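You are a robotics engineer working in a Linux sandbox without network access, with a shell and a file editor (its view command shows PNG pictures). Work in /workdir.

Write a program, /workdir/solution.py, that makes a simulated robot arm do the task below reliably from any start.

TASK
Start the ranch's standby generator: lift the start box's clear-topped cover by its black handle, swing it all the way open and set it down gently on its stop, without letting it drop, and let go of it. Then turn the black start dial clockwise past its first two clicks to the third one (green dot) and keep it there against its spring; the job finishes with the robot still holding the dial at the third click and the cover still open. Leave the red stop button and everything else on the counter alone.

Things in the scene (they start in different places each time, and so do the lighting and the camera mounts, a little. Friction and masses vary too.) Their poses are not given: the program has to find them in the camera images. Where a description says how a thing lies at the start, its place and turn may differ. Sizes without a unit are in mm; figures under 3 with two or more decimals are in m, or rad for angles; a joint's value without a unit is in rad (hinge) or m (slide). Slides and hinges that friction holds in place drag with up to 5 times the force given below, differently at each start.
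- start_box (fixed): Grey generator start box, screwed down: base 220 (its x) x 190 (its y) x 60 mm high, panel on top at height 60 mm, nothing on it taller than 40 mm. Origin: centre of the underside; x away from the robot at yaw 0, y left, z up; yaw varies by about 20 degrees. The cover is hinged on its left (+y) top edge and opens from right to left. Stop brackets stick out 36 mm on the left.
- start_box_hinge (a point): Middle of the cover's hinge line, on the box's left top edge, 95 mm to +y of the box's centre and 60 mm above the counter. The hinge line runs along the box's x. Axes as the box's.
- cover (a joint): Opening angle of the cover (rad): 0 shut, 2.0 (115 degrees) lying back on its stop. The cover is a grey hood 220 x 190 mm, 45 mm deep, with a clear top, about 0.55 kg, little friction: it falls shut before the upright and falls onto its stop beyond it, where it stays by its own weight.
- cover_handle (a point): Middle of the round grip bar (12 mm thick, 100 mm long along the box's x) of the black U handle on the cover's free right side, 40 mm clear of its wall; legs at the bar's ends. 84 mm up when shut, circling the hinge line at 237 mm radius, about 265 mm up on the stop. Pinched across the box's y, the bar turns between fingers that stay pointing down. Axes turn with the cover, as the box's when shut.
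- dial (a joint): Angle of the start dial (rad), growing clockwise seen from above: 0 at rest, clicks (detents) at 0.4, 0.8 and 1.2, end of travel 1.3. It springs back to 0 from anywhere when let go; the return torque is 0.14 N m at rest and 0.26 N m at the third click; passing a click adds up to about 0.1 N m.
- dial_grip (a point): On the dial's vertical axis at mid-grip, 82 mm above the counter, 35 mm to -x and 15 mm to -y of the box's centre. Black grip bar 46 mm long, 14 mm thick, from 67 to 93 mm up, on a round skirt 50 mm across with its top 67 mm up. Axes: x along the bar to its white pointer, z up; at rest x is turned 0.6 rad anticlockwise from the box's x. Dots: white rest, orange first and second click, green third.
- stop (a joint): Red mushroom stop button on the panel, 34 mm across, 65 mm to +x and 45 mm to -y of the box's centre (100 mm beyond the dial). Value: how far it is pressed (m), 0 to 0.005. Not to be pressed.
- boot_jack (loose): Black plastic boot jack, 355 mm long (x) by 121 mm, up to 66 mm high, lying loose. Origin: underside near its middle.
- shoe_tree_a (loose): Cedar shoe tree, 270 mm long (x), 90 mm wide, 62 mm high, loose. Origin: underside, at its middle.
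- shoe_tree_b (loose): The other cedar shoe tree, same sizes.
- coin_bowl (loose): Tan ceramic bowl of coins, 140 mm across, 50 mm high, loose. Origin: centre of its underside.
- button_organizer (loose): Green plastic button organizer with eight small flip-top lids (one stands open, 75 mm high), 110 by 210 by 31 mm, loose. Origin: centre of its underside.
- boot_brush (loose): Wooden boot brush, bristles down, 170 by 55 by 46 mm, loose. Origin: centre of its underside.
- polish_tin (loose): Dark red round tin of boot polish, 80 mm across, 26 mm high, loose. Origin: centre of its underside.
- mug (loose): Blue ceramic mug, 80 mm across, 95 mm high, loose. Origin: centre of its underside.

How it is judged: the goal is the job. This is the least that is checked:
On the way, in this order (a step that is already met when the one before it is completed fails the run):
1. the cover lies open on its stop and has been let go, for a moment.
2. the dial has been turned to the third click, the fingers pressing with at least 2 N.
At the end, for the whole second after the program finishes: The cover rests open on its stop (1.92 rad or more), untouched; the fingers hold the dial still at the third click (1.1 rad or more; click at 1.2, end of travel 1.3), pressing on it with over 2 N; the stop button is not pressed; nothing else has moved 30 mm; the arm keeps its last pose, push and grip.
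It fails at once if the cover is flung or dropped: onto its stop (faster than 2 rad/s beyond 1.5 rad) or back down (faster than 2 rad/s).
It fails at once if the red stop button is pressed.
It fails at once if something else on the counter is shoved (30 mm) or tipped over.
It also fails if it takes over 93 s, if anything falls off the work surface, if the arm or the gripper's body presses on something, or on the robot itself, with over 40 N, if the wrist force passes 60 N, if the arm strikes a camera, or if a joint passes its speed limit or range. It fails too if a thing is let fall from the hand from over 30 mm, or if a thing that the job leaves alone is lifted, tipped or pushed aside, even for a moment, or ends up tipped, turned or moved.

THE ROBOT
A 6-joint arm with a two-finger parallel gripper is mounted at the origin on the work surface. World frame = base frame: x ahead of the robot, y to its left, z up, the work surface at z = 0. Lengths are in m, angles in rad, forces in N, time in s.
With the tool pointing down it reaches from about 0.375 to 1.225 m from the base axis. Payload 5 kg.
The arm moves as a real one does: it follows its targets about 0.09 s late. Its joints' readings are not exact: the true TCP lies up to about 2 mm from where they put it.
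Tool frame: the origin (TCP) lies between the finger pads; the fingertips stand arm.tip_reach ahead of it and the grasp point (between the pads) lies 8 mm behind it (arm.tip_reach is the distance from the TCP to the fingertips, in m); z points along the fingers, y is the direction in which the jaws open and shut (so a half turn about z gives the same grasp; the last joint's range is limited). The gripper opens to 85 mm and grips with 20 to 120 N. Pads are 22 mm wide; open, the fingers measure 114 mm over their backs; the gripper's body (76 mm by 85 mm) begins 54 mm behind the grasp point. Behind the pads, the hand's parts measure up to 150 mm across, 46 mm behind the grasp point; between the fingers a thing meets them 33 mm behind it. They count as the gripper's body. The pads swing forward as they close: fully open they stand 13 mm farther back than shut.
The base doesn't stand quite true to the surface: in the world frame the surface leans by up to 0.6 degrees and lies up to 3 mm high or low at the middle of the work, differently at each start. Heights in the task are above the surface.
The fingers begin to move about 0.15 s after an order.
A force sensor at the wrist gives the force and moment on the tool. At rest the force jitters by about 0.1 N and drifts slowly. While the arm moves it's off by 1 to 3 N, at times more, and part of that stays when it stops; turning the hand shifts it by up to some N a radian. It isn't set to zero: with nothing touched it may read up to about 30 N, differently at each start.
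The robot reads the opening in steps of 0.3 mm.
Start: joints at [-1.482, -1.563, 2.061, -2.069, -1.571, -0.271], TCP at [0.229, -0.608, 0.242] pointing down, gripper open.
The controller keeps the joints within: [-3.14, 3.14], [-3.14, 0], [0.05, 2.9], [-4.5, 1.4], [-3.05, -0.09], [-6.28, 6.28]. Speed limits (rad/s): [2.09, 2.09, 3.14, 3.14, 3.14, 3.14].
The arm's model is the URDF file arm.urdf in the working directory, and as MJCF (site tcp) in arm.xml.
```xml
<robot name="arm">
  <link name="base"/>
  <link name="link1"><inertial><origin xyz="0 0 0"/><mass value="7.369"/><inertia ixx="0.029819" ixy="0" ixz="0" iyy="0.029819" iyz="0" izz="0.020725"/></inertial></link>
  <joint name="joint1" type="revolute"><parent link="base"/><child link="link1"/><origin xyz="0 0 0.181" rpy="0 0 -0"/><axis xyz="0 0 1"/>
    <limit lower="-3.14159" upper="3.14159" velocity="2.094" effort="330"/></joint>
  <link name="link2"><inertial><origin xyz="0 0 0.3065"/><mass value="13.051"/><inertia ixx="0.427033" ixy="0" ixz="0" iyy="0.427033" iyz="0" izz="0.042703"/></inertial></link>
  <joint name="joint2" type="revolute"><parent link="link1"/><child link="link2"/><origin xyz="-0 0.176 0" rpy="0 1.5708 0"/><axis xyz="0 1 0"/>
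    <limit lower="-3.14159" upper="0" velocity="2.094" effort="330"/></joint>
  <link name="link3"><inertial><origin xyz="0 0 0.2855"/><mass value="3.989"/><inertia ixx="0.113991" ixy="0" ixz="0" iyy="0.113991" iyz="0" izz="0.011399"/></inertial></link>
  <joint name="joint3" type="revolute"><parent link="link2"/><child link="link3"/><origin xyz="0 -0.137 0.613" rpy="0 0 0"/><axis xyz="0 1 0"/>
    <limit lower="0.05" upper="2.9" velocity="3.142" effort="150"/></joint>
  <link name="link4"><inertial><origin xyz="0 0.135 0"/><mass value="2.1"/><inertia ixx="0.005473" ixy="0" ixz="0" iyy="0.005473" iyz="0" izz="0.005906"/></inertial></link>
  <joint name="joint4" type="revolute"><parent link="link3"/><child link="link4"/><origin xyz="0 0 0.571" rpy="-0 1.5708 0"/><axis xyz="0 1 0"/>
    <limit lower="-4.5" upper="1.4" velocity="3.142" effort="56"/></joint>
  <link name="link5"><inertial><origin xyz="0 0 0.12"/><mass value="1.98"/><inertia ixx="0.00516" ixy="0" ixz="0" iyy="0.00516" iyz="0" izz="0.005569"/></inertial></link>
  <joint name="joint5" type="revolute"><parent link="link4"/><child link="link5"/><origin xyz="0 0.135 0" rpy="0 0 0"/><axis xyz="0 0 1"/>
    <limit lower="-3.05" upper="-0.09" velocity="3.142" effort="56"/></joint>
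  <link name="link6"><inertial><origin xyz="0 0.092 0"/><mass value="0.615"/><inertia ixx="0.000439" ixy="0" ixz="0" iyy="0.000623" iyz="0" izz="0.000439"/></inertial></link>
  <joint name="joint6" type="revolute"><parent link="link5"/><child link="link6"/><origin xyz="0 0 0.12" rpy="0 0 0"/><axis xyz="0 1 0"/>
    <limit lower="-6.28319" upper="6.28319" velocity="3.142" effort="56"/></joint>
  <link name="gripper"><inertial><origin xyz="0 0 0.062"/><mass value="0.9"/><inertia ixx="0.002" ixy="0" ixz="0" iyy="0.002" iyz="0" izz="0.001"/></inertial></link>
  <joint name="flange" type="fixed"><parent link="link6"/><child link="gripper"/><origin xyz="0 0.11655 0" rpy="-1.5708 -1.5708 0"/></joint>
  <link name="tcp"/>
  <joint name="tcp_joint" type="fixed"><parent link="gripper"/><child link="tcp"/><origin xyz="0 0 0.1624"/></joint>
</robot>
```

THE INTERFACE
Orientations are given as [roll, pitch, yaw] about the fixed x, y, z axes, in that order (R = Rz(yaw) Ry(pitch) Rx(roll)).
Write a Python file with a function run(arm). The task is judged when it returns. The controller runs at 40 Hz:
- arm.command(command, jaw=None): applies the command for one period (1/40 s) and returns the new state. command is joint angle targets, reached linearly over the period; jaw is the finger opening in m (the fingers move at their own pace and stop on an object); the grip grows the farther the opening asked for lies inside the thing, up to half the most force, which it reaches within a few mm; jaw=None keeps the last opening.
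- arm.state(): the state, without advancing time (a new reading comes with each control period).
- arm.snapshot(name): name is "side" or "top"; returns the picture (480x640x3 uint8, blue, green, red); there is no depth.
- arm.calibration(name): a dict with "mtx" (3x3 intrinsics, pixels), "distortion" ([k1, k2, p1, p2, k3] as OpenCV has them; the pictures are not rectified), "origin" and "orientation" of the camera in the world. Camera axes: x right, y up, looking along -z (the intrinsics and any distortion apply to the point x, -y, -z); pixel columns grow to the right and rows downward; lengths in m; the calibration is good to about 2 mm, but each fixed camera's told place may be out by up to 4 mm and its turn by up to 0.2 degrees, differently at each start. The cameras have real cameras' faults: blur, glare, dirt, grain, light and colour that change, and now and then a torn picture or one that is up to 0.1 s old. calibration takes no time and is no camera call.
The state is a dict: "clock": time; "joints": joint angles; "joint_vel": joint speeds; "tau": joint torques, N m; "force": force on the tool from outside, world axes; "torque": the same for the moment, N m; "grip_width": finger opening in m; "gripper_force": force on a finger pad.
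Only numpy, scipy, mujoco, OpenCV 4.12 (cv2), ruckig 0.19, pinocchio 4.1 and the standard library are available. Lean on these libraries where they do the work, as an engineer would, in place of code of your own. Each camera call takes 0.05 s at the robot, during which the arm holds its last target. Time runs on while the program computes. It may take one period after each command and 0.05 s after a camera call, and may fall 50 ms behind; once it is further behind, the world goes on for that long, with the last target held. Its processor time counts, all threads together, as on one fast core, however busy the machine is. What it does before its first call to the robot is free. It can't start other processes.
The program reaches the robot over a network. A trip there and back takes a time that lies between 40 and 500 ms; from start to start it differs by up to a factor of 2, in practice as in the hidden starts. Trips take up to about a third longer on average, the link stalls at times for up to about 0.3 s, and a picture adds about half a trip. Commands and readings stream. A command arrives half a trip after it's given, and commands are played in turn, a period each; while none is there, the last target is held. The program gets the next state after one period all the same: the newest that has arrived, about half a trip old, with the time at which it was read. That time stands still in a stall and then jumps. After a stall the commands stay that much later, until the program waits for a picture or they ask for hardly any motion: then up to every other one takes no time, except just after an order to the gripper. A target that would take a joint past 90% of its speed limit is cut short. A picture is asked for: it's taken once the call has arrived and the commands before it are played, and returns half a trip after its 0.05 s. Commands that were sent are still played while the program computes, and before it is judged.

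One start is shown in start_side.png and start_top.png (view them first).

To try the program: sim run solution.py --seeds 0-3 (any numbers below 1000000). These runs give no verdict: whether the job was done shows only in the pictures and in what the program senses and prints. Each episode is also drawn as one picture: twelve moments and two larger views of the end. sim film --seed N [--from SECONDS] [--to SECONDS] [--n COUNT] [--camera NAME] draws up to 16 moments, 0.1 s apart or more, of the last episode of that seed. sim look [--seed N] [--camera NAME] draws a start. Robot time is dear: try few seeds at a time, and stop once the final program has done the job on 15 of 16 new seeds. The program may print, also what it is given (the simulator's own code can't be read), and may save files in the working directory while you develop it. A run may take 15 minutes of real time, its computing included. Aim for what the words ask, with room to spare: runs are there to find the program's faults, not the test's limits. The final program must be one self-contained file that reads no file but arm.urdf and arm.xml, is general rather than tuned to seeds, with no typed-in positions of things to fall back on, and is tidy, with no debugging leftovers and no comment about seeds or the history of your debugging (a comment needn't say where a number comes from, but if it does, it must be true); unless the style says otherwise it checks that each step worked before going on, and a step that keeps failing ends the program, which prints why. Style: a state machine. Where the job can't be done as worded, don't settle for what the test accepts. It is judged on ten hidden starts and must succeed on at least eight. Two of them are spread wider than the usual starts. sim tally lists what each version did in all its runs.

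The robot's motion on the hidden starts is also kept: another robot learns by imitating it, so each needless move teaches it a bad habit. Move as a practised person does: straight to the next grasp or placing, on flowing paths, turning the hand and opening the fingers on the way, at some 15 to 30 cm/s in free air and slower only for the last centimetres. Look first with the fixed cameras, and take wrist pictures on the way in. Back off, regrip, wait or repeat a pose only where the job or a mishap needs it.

View /workdir/start_side.png

View /workdir/start_top.png

```bash
cd /workdir; ls -la; cat arm.xml; sim --help; nproc; python3 -V
```

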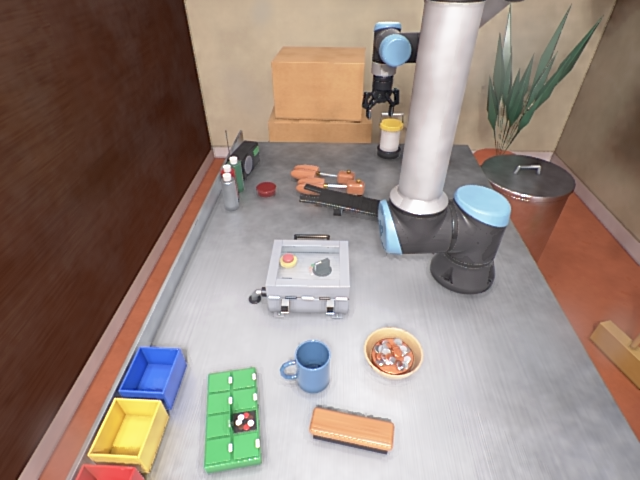

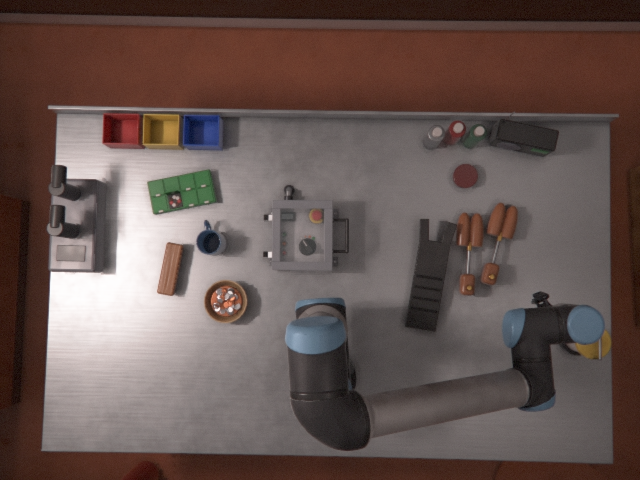

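```text
total 768
drwxr-xr-x  3 agent agent   4096 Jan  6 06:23 .
drwxr-xr-x 23 root  root    4096 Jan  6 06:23 ..
-rw-r--r--  1 agent agent   2861 Jan  1  1970 arm.urdf
-rw-r--r--  1 agent agent   1916 Jan  1  1970 arm.xml
drwxr-xr-x  2 agent agent   4096 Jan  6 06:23 pics
-rw-r--r--  1 agent agent 353547 Jan  1  1970 start_side.png
-rw-r--r--  1 agent agent 407921 Jan  1  1970 start_top.png
<mujoco model="arm">
  <compiler angle="radian" eulerseq="XYZ"/>
  <worldbody>
    <body name="link1" pos="0 0 0.181" euler="0 0 -0">
      <joint name="joint1" axis="0 0 1" range="-3.14159 3.14159" armature="7.38"/>
      <inertial pos="0 0 0" mass="7.369" fullinertia="0.029819 0.029819 0.020725 0 0 0"/>
      <body name="link2" pos="-0 0.176 0" euler="0 1.5708 0">
        <joint name="joint2" axis="0 1 0" range="-3.14159 0" armature="7.38"/>
        <inertial pos="0 0 0.3065" mass="13.051" fullinertia="0.427033 0.427033 0.042703 0 0 0"/>
        <body name="link3" pos="0 -0.137 0.613" euler="0 0 0">
          <joint name="joint3" axis="0 1 0" range="0.05 2.9" armature="2.77"/>
          <inertial pos="0 0 0.2855" mass="3.989" fullinertia="0.113991 0.113991 0.011399 0 0 0"/>
          <body name="link4" pos="0 0 0.571" euler="-0 1.5708 0">
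            <joint name="joint4" axis="0 1 0" range="-4.5 1.4" armature="0.847"/>
            <inertial pos="0 0.135 0" mass="2.1" fullinertia="0.005473 0.005473 0.005906 0 0 0"/>
            <body name="link5" pos="0 0.135 0" euler="0 0 0">
              <joint name="joint5" axis="0 0 1" range="-3.05 -0.09" armature="0.839"/>
              <inertial pos="0 0 0.12" mass="1.98" fullinertia="0.00516 0.00516 0.005569 0 0 0"/>
              <body name="link6" pos="0 0 0.12" euler="0 0 0">
                <joint name="joint6" axis="0 1 0" range="-6.28319 6.28319" armature="0.833"/>
                <inertial pos="0 0.092 0" mass="0.615" fullinertia="0.000439 0.000623 0.000439 0 0 0"/>
                <body name="gripper" pos="0 0.11655 0" euler="-1.5708 -1.5708 0">
                  <inertial pos="0 0 0.062" mass="0.9" diaginertia="0.002 0.002 0.001"/>
                  <site name="tcp" pos="0 0 0.1624"/>
                </body>
              </body>
            </body>
          </body>
        </body>
      </body>
    </body>
  </worldbody>
</mujoco>usage: sim [-h] {run,look,film,tally} ...

positional arguments:
  {run,look,film,tally}

options:
  -h, --help            show this help message and exit
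4
Python 3.13.15
```

```bash
cd /workdir; for c in run look film tally; do sim $c --help; done; ls pics; python3 -c "
import cv2
for n,(x,y) in dict(side=(305,275),top=(305,232)).items():
    im=cv2.imread(f'start_{n}.png'); cv2.imwrite(f'/tmp/c_{n}.png',cv2.resize(im[y-60:y+60,x-70:x+70],None,fx=7,fy=7,interpolation=cv2.INTER_CUBIC))
"
```

View /tmp/c_side.png

View /tmp/c_top.png

```text
usage: sim run [-h] [--seeds SEEDS] [--film] program

positional arguments:
  program

options:
  -h, --help     show this help message and exit
  --seeds SEEDS
  --film
usage: sim look [-h] [--seed SEED] [--camera CAMERA]

options:
  -h, --help       show this help message and exit
  --seed SEED
  --camera CAMERA
usage: sim film [-h] [--seed SEED] [--from START] [--to STOP] [--n N]
                [--camera CAMERA]

options:
  -h, --help       show this help message and exit
  --seed SEED
  --from START
  --to STOP
  --n N
  --camera CAMERA
usage: sim tally [-h] [program]

positional arguments:
  program

options:
  -h, --help  show this help message and exit
```

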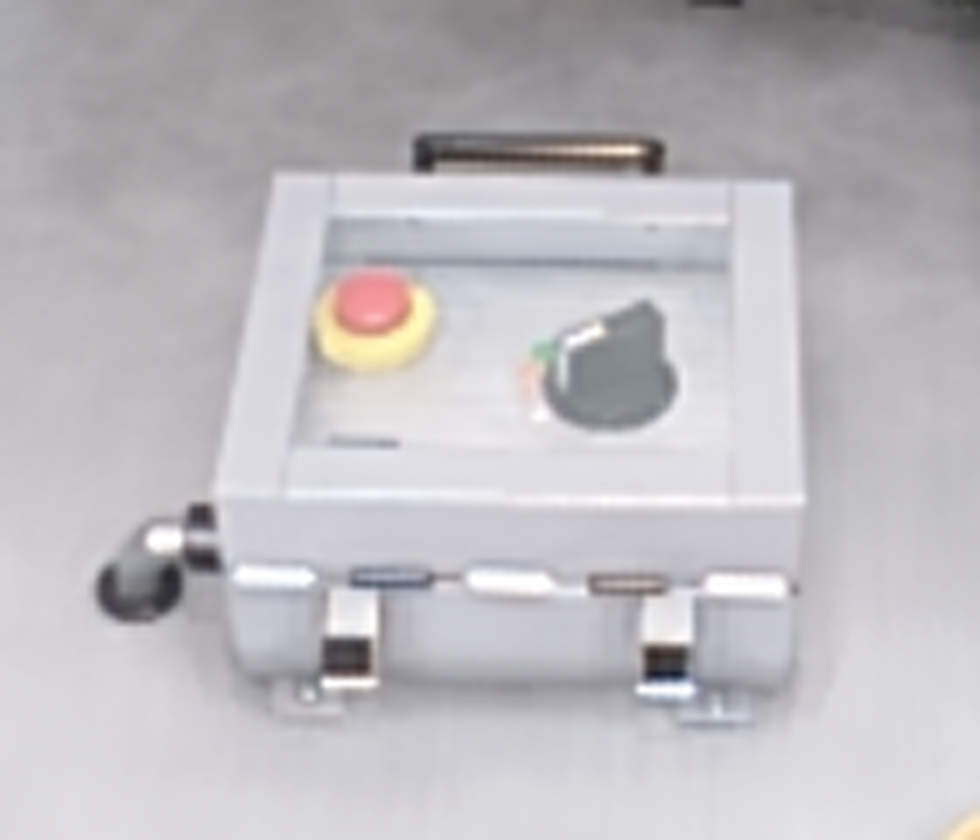

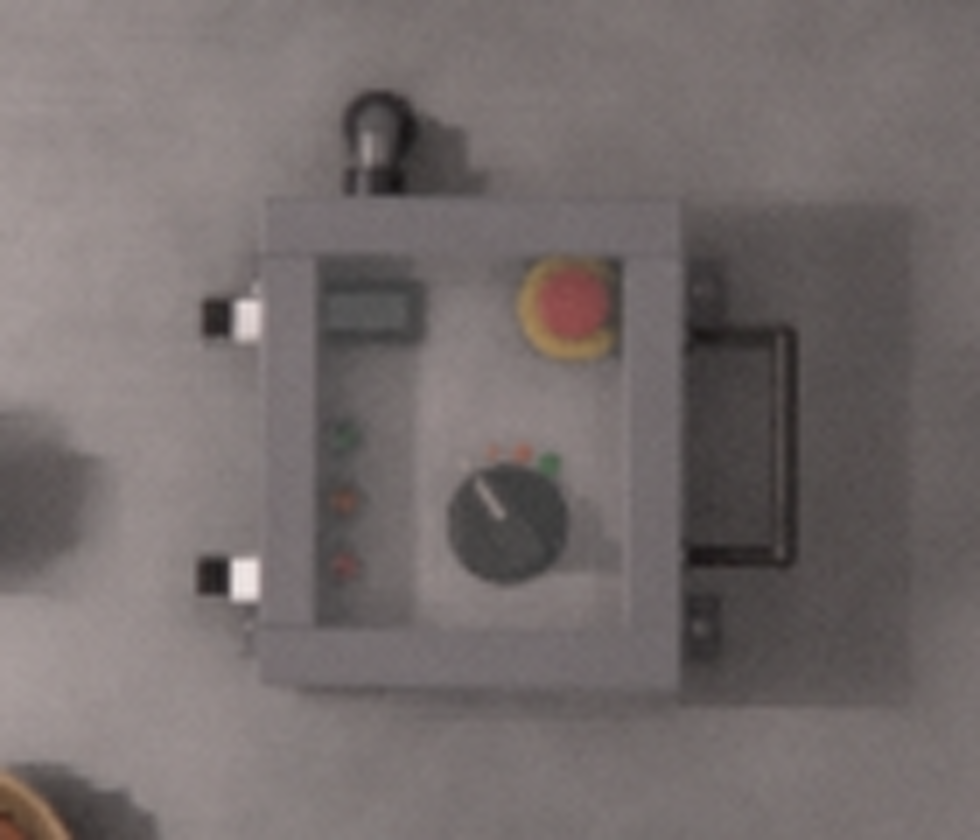

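```bash
cd /workdir; mkdir -p data; cat > grab.py <<'E'
import numpy as np, pickle, time, os
def run(arm):
    d={'cal':{n:arm.calibration(n) for n in('top','side')},'im':{'top':[],'side':[]}}
    print(arm.tip_reach, arm.state(), [a for a in dir(arm) if a[0]!='_'])
    for k in range(2):
        for n in('top','side'):
            d['im'][n].append(arm.snapshot(n)); print(n,arm.state()['clock'])
    print(d['cal'])
    pickle.dump(d,open('data/g_%d.pkl'%(time.time()*1000),'wb'))
E
sim run grab.py --seeds 0-5; ls data pics; sim look --seed 6
```

```text
seed 0: ran (3.28 s)
  peaks (forces smoothed over 0.04 s; joint_speed as a share of its limit): {'wrist_N': 0.03, 'joint_speed': 0.0}
  printed:
    0.011 {'clock': 0.0, 'joints': array([-1.48200433, -1.56330221,  2.06120816, -2.06879836, -1.57080051,
           -0.27101144]), 'joint_vel': array([ 5.18845887e-04, -1.85745562e-04, -9.01729721e-04, -2.42906001e-04,
           -8.18459050e-04,  4.93611048e-06]), 'tau': array([-1.37630166e-01, -4.17952899e+01, -4.15535447e+01, -4.18852778e+00,
           -1.82517623e-02,  2.44906083e-02]), 'force': array([  5.07099753,   9.81099427, -16.43753173]), 'torque': array([ 0.31977667, -0.01754057,  0.08874252]), 'gripper_force': 0.0, 'grip_width': 0.085488} ['MotionError', 'calibration', 'command', 'snapshot', 'state', 'tip_reach']
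    top 0.3333
    side 0.8083
    top 1.325
    side 1.8167
    {'top': {'mtx': array([[605.4,   0. , 328. ],
           [  0. , 605.4, 245. ],
           [  0. ,   0. ,   1. ]]), 'distortion': array([0.0334, 0.    , 0.    , 0.    , 0.    ]), 'origin': array([ 0.30453954, -0.02510941,  1.9818951 ]), 'orientation': array([ 0.07707797,  0.00481153, -1.57672775])}, 'side': {'mtx': array([[388.57,   0.  , 314.81],
           [  0.  , 388.52, 244.15],
           [  0.  ,   0.  ,   1.  ]]), 'distortion': array([-0.04981,  0.05189, -0.00034,  0.00079, -0.01515]), 'origin': array([0.39350411, 0.86583476, 0.80469861]), 'orientation': array([ 0.88391933, -0.01478795, -3.06140024])}}
seed 1: ran (3.49 s)
  peaks (forces smoothed over 0.04 s; joint_speed as a share of its limit): {'wrist_N': 0.04, 'joint_speed': 0.0}
  printed:
    0.011 {'clock': 0.0, 'joints': array([-1.48199901, -1.56329739,  2.06120081, -2.0688036 , -1.5707991 ,
           -0.27099743]), 'joint_vel': array([-0.00044863,  0.00030539, -0.00026538, -0.00019432,  0.00105302,
            0.00050892]), 'tau': array([  0.41728905, -42.27816559, -41.4010382 ,  -4.16823192,
             0.0666185 ,   0.05682895]), 'force': array([ 1.47884947, -9.30709312, -4.23739835]), 'torque': array([0.02798293, 0.00183547, 0.01365417]), 'gripper_force': 0.0, 'grip_width': 0.085488} ['MotionError', 'calibration', 'command', 'snapshot', 'state', 'tip_reach']
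    top 0.375
    side 0.8917
    top 1.4583
    side 2.0333
    {'top': {'mtx': array([[605.4,   0. , 328. ],
           [  0. , 605.4, 245. ],
           [  0. ,   0. ,   1. ]]), 'distortion': array([0.0334, 0.    , 0.    , 0.    , 0.    ]), 'origin': array([ 0.30575103, -0.00316284,  2.00300885]), 'orientation': array([ 0.07430826,  0.00210748, -1.59102745])}, 'side': {'mtx': array([[388.57,   0.  , 314.81],
           [  0.  , 388.52, 244.15],
           [  0.  ,   0.  ,   1.  ]]), 'distortion': array([-0.04981,  0.05189, -0.00034,  0.00079, -0.01515]), 'origin': array([0.39959563, 0.88528169, 0.81110954]), 'orientation': array([ 0.88101813,  0.00918642, -3.0919304 ])}}
seed 2: ran (3.02 s)
  peaks (forces smoothed over 0.04 s; joint_speed as a share of its limit): {'wrist_N': 0.04, 'joint_speed': 0.0}
  printed:
    0.011 {'clock': 0.0, 'joints': array([-1.48199194, -1.56329717,  2.06120422, -2.06879892, -1.57080471,
           -0.27099298]), 'joint_vel': array([-0.00037313, -0.00039238,  0.00045727,  0.00016324,  0.00012793,
           -0.00042494]), 'tau': array([-2.68310715e-01, -4.18407459e+01, -4.15812706e+01, -4.19206958e+00,
           -1.70572738e-02, -4.39955047e-02]), 'force': array([ -0.37856839,  -3.58441345, -14.09399989]), 'torque': array([ 0.08786021, -0.20971164,  0.05174977]), 'gripper_force': 0.0, 'grip_width': 0.085488} ['MotionError', 'calibration', 'command', 'snapshot', 'state', 'tip_reach']
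    top 0.3
    side 0.725
    top 1.1583
    side 1.5917
    {'top': {'mtx': array([[605.4,   0. , 328. ],
           [  0. , 605.4, 245. ],
           [  0. ,   0. ,   1. ]]), 'distortion': array([0.0334, 0.    , 0.    , 0.    , 0.    ]), 'origin': array([ 2.95311102e-01, -2.58301332e-04,  2.00422369e+00]), 'orientation': array([ 0.08251326, -0.00948225, -1.55587802])}, 'side': {'mtx': array([[388.57,   0.  , 314.81],
           [  0.  , 388.52, 244.15],
           [  0.  ,   0.  ,   1.  ]]), 'distortion': array([-0.04981,  0.05189, -0.00034,  0.00079, -0.01515]), 'origin': array([0.38713063, 0.88174083, 0.83821388]), 'orientation': array([ 8.71184927e-01, -1.22516244e-03, -3.05315353e+00])}}
seed 3: ran (2.93 s)
  peaks (forces smoothed over 0.04 s; joint_speed as a share of its limit): {'wrist_N': 0.04, 'joint_speed': 0.0}
  printed:
    0.011 {'clock': 0.0, 'joints': array([-1.48199695, -1.56329812,  2.06119896, -2.06879945, -1.57079184,
           -0.27100022]), 'joint_vel': array([-0.00074516,  0.0001189 ,  0.00029282,  0.00015134, -0.00091385,
           -0.00015972]), 'tau': array([-4.89642320e-01, -4.22870129e+01, -4.14870662e+01, -4.11388642e+00,
           -4.38957863e-03, -8.67851492e-03]), 'force': array([ 4.61685418, -0.03982449,  0.38962923]), 'torque': array([-0.00786215, -0.05889391,  0.04074528]), 'gripper_force': 0.0, 'grip_width': 0.085488} ['MotionError', 'calibration', 'command', 'snapshot', 'state', 'tip_reach']
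    top 0.2917
    side 0.7167
    top 1.1167
    side 1.5083
    {'top': {'mtx': array([[605.4,   0. , 328. ],
           [  0. , 605.4, 245. ],
           [  0. ,   0. ,   1. ]]), 'distortion': array([0.0334, 0.    , 0.    , 0.    , 0.    ]), 'origin': array([ 0.29219936, -0.00904371,  2.00255231]), 'orientation': array([ 0.07223581,  0.00706682, -1.54741823])}, 'side': {'mtx': array([[388.57,   0.  , 314.81],
           [  0.  , 388.52, 244.15],
           [  0.  ,   0.  ,   1.  ]]), 'distortion': array([-0.04981,  0.05189, -0.00034,  0.00079, -0.01515]), 'origin': array([0.36504978, 0.88994474, 0.79638362]), 'orientation': array([ 9.13961204e-01,  2.36509918e-03, -3.06467055e+00])}}
seed 4: ran (3.54 s)
  peaks (forces smoothed over 0.04 s; joint_speed as a share of its limit): {'wrist_N': 0.03, 'joint_speed': 0.0}
  printed:
    0.011 {'clock': 0.0, 'joints': array([-1.48199796, -1.56329718,  2.06120267, -2.06879529, -1.57079804,
           -0.27100042]), 'joint_vel': array([ 0.00023376,  0.00048108, -0.00010918, -0.00030837,  0.00056934,
           -0.00028102]), 'tau': array([ 3.44775550e-01, -4.24906029e+01, -4.14143404e+01, -4.15146863e+00,
           -5.45820259e-02, -3.34529729e-02]), 'force': array([-11.46619907,  -0.93966931,  -3.47947012]), 'torque': array([-0.04960759,  0.3130036 ,  0.08750227]), 'gripper_force': 0.0, 'grip_width': 0.085488} ['MotionError', 'calibration', 'command', 'snapshot', 'state', 'tip_reach']
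    top 0.4083
    side 0.9417
    top 1.4417
    side 2.0833
    {'top': {'mtx': array([[605.4,   0. , 328. ],
           [  0. , 605.4, 245. ],
           [  0. ,   0. ,   1. ]]), 'distortion': array([0.0334, 0.    , 0.    , 0.    , 0.    ]), 'origin': array([ 0.30160673, -0.01353106,  2.01006316]), 'orientation': array([ 0.07897022,  0.00644711, -1.55746199])}, 'side': {'mtx': array([[388.57,   0.  , 314.81],
           [  0.  , 388.52, 244.15],
           [  0.  ,   0.  ,   1.  ]]), 'distortion': array([-0.04981,  0.05189, -0.00034,  0.00079, -0.01515]), 'origin': array([0.41346614, 0.85984256, 0.82747264]), 'orientation': array([ 0.87376705, -0.01066815, -3.11341698])}}
seed 5: ran (2.89 s)
  peaks (forces smoothed over 0.04 s; joint_speed as a share of its limit): {'wrist_N': 0.03, 'joint_speed': 0.0}
  printed:
    0.011 {'clock': 0.0, 'joints': array([-1.48199675, -1.56330272,  2.06120131, -2.0688075 , -1.57079698,
           -0.27100705]), 'joint_vel': array([ 2.97178235e-04,  7.66504570e-04, -6.27659660e-05, -9.03009745e-04,
            7.03693704e-04,  8.91020532e-05]), 'tau': array([-2.58160244e-01, -4.18658720e+01, -4.16967419e+01, -4.14345101e+00,
           -8.43640591e-02,  2.84550674e-02]), 'force': array([  2.2719223 , -11.54945891,  -2.24856564]), 'torque': array([-0.79251495, -0.09185693, -0.3344397 ]), 'gripper_force': 0.0, 'grip_width': 0.085488} ['MotionError', 'calibration', 'command', 'snapshot', 'state', 'tip_reach']
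    top 0.4583
    side 0.7833
    top 1.125
    side 1.4917
    {'top': {'mtx': array([[605.4,   0. , 328. ],
           [  0. , 605.4, 245. ],
           [  0. ,   0. ,   1. ]]), 'distortion': array([0.0334, 0.    , 0.    , 0.    , 0.    ]), 'origin': array([ 0.29844742, -0.00889117,  1.99247085]), 'orientation': array([ 7.38438218e-02, -1.31405146e-03, -1.58564910e+00])}, 'side': {'mtx': array([[388.57,   0.  , 314.81],
           [  0.  , 388.52, 244.15],
           [  0.  ,   0.  ,   1.  ]]), 'distortion': array([-0.04981,  0.05189, -0.00034,  0.00079, -0.01515]), 'origin': array([0.37715551, 0.87468584, 0.82240656]), 'orientation': array([ 0.88807536,  0.02129545, -3.08308418])}}
6 run
data:
g_1799216663615.pkl
g_1799216663830.pkl
g_1799216664384.pkl
g_1799216664929.pkl
g_1799216676301.pkl
g_1799216677519.pkl

pics:
picture: /workdir/pics/look_1.png
```

```bash
cd /workdir; cat > mont.py <<'E'
import pickle,glob,cv2,numpy as np
fs=sorted(glob.glob('data/g_*.pkl'))
for n in('top','side'):
    ims=[pickle.load(open(f,'rb'))['im'][n][0] for f in fs]
    cv2.imwrite(f'/tmp/m_{n}.png',np.vstack([np.hstack(ims[:3]),np.hstack(ims[3:6])]))
E
python3 mont.py; python3 -c "
import cv2;print(cv2.imread('pics/look_1.png').shape)"
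```

View /tmp/m_top.png

View /tmp/m_side.png

View /workdir/pics/look_1.png

```text
(480, 640, 3)
```

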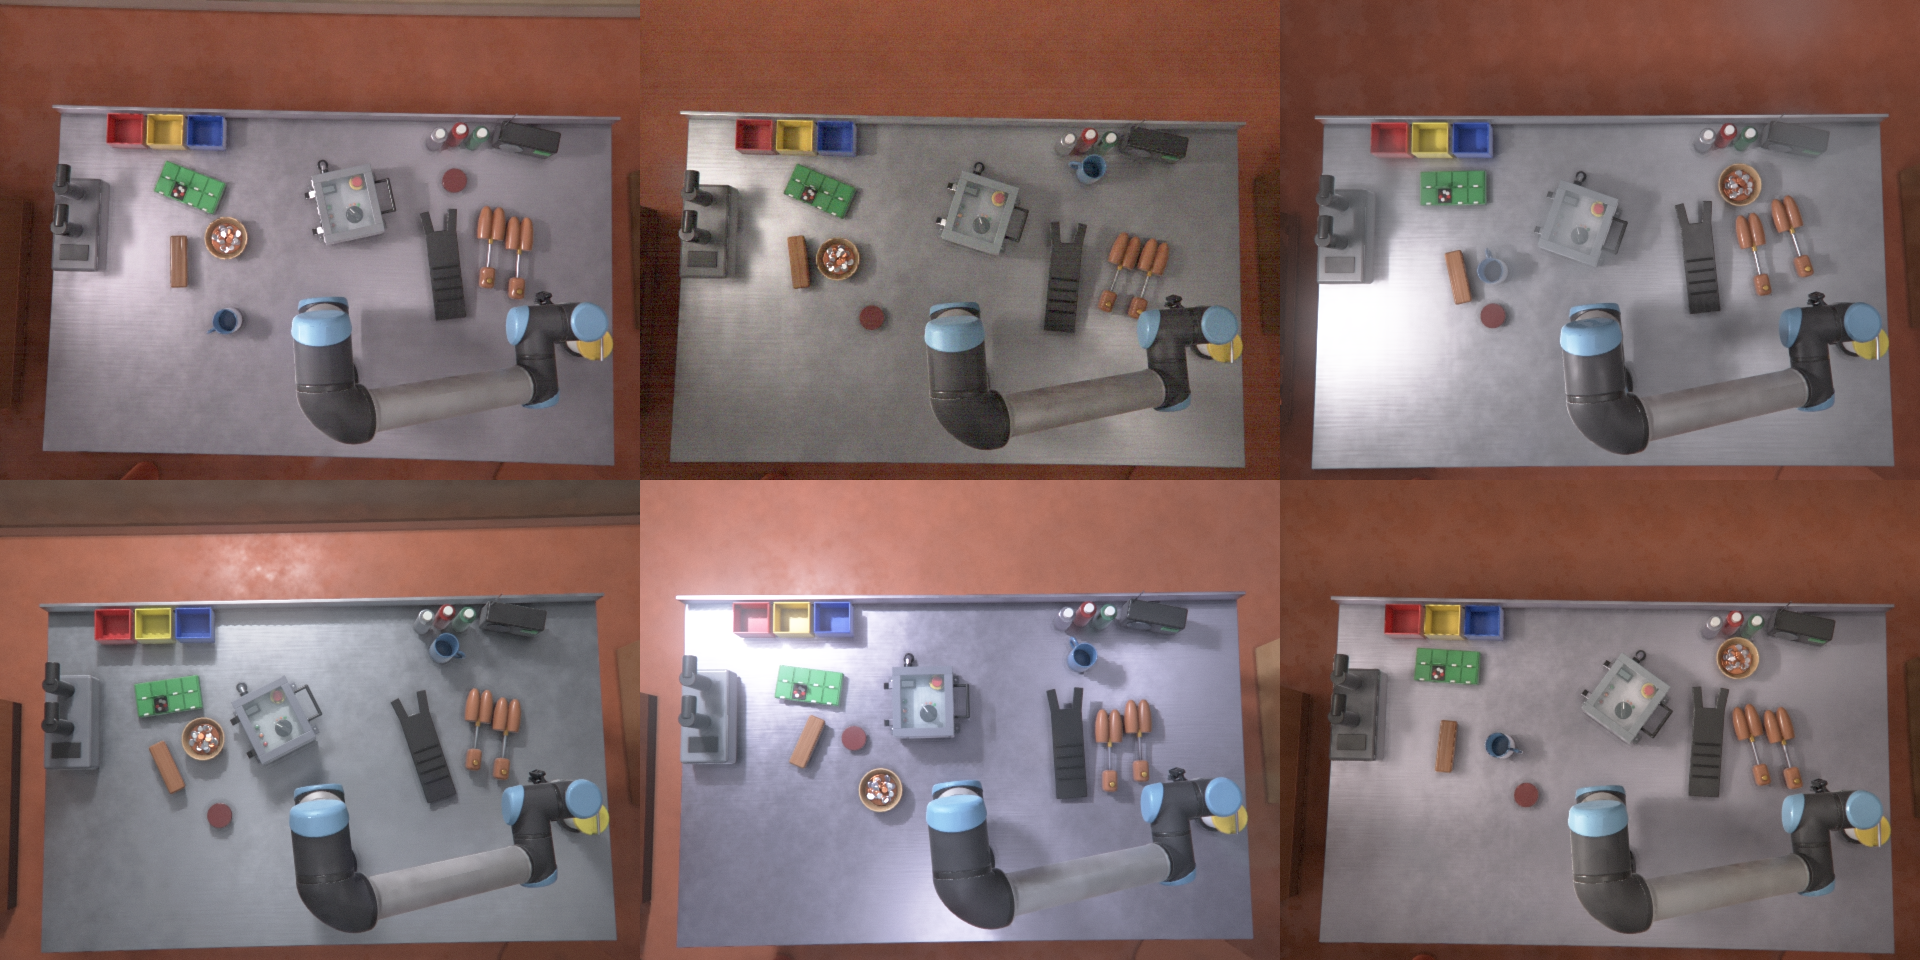

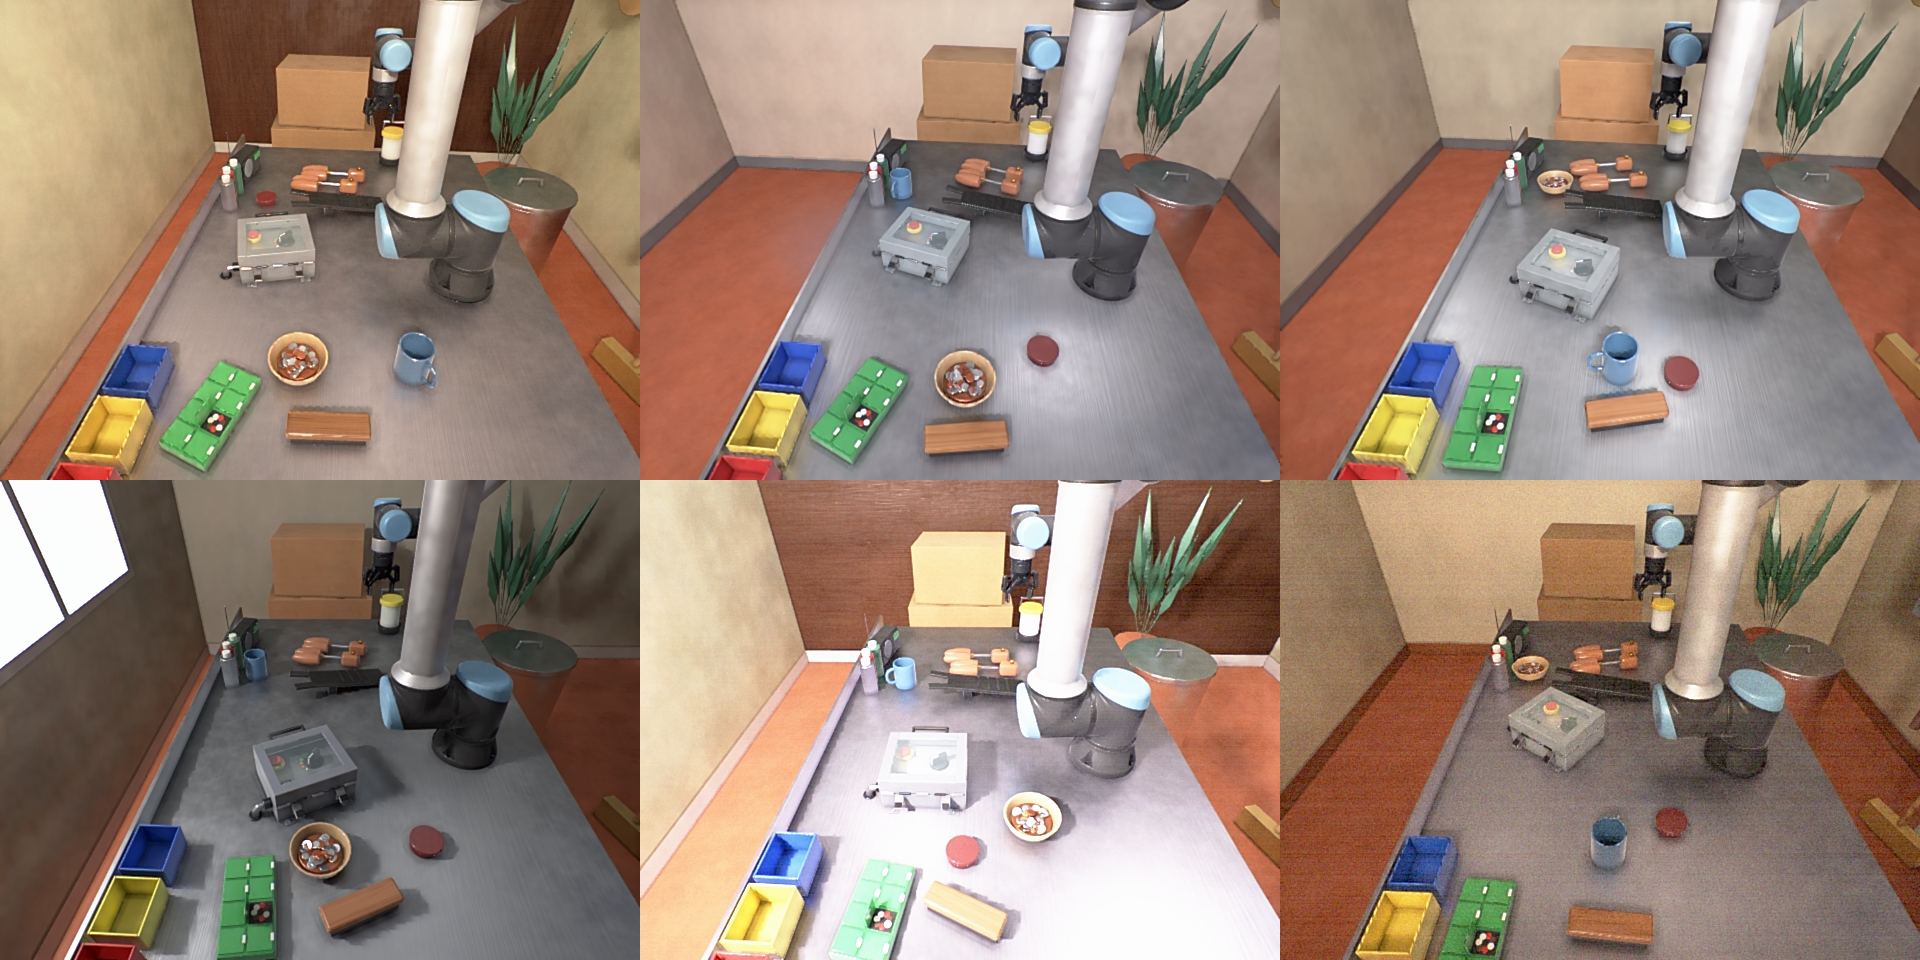

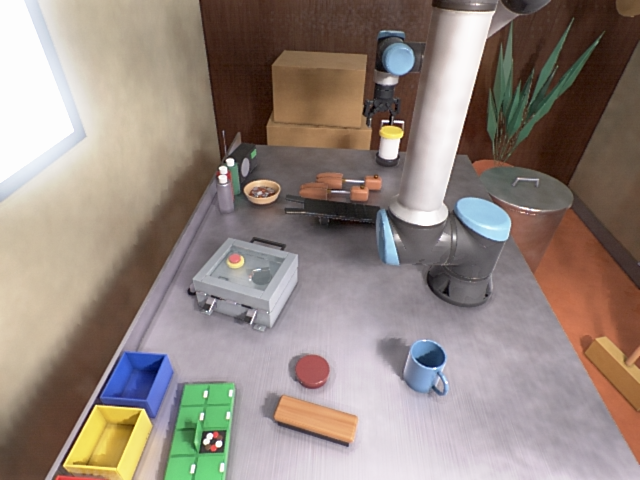

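```bash
cd /workdir; cat > vis.py <<'E'
import cv2, numpy as np
from scipy.spatial.transform import Rotation
from scipy.ndimage import map_coordinates
from scipy.optimize import minimize
class Camera:
    def __init__(s,c):
        s.K=np.array(c['mtx']);s.d=np.array(c['distortion']);s.o=np.array(c['origin'])
        s.R=np.diag([1.,-1,-1])@Rotation.from_euler('xyz',c['orientation']).as_matrix().T
    def project(s,p):
        c=(p-s.o)@s.R.T; x=c[...,0]/c[...,2];y=c[...,1]/c[...,2];r=x*x+y*y
        k1,k2,p1,p2,k3=s.d; g=1+r*(k1+r*(k2+r*k3))
        return np.stack([s.K[0,0]*(x*g+2*p1*x*y+p2*(r+2*x*x))+s.K[0,2],s.K[1,1]*(y*g+p1*(r+2*y*y)+2*p2*x*y)+s.K[1,2]],-1)
    def back(s,uv,z):
        n=cv2.undistortPoints(np.array([[uv]],float),s.K,s.d)[0,0]; r=s.R.T@np.r_[n,1]
        return s.o+r*(z-s.o[2])/r[2]
def place(p,pose):
    c,s=np.cos(pose[2]),np.sin(pose[2])
    return p@np.array([[c,s,0],[-s,c,0],[0,0,1]])+[pose[0],pose[1],pose[3] if len(pose)>3 else 0]
def rect(im,cam,pose,z,h=.17,res=.0005):
    a=np.arange(h,-h,-res); X,Y=np.meshgrid(a,a,indexing='ij')
    uv=cam.project(place(np.stack([X,Y,X*0+z],-1),pose)).astype(np.float32)
    return cv2.remap(im,uv[...,0],uv[...,1],cv2.INTER_CUBIC)
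E
cat > t1.py <<'E'
from vis import *
import pickle,glob
fs=sorted(glob.glob('data/g_*.pkl'))
g=[((345,205),.2),((341,212),-.25),((299,223),-.27),((277,242),.45),((283,220),0),((348,217),-.5)]
def rectedges(hx,hy,z):
    P=[];N=[]
    for t in np.linspace(-.9,.9,20):
        for s in(1,-1):
            P+=[[t*hx,s*hy,z],[s*hx,t*hy,z]];N+=[[0,1,0],[1,0,0]]
    return np.array(P),np.array(N,float)
P,N=[np.vstack(a) for a in zip(rectedges(.11,.095,.105),rectedges(.085,.07,.105))]
out={'top':[],'side':[]};poses=[]
for f,(uv,yaw) in zip(fs,g):
    d=pickle.load(open(f,'rb'));cam=Camera(d['cal']['top']);pose=np.r_[cam.back(uv,.105)[:2],yaw];pp={}
    for n in('top','side'):
        cam=Camera(d['cal'][n]);im=np.mean(d['im'][n],0).astype(np.float32);G=cv2.GaussianBlur(np.log(im.mean(2)+10),(0,0),.7)
        def sc(p):
            a,b=[map_coordinates(G,cam.project(place(P+s*.002*N,p)).T[::-1],order=1) for s in(1,-1)]
            return -np.sqrt(abs(a-b)+.01).mean()
        c=[pose+[a,b,e] for a in np.arange(-.012,.013,.003) for b in np.arange(-.012,.013,.003) for e in np.arange(-.1,.1,.025)]
        p=min(c,key=sc);pose=minimize(sc,p,method='Nelder-Mead',options=dict(initial_simplex=p+np.vstack([np.zeros(3),np.diag([.002,.002,.02])]),xatol=1e-5)).x
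        print(n,pose.round(4));pp[n]=pose
        r=rect(im,cam,pose,.105);out[n].append(r/r[200:480,200:480].mean()*130)
    poses.append(pp)
pickle.dump(poses,open('data/poses0.pk','wb'))
for n in out:
    cv2.imwrite(f'/tmp/r_{n}.png',np.vstack([np.hstack(out[n][:3]),np.hstack(out[n][3:])]))
E
python3 t1.py
```

View /tmp/r_top.png

View /tmp/r_side.png

```text
top [ 0.5631 -0.0492  0.2417]
side [ 0.5643 -0.0513  0.2248]
top [ 0.5587 -0.0514 -0.2848]
side [ 0.5574 -0.0482 -0.2916]
top [ 0.5205  0.0772 -0.3417]
side [ 0.517   0.0759 -0.3392]
top [0.47   0.1703 0.4488]
side [0.4737 0.1635 0.4676]
top [0.516  0.1287 0.0112]
side [0.5156 0.1291 0.0224]
top [ 0.5402 -0.0521 -0.6218]
side [ 0.5456 -0.0528 -0.5994]
[ WARN:0@3.812] global loadsave.cpp:1063 imwrite_ Unsupported depth image for selected encoder is fallbacked to CV_8U.
```

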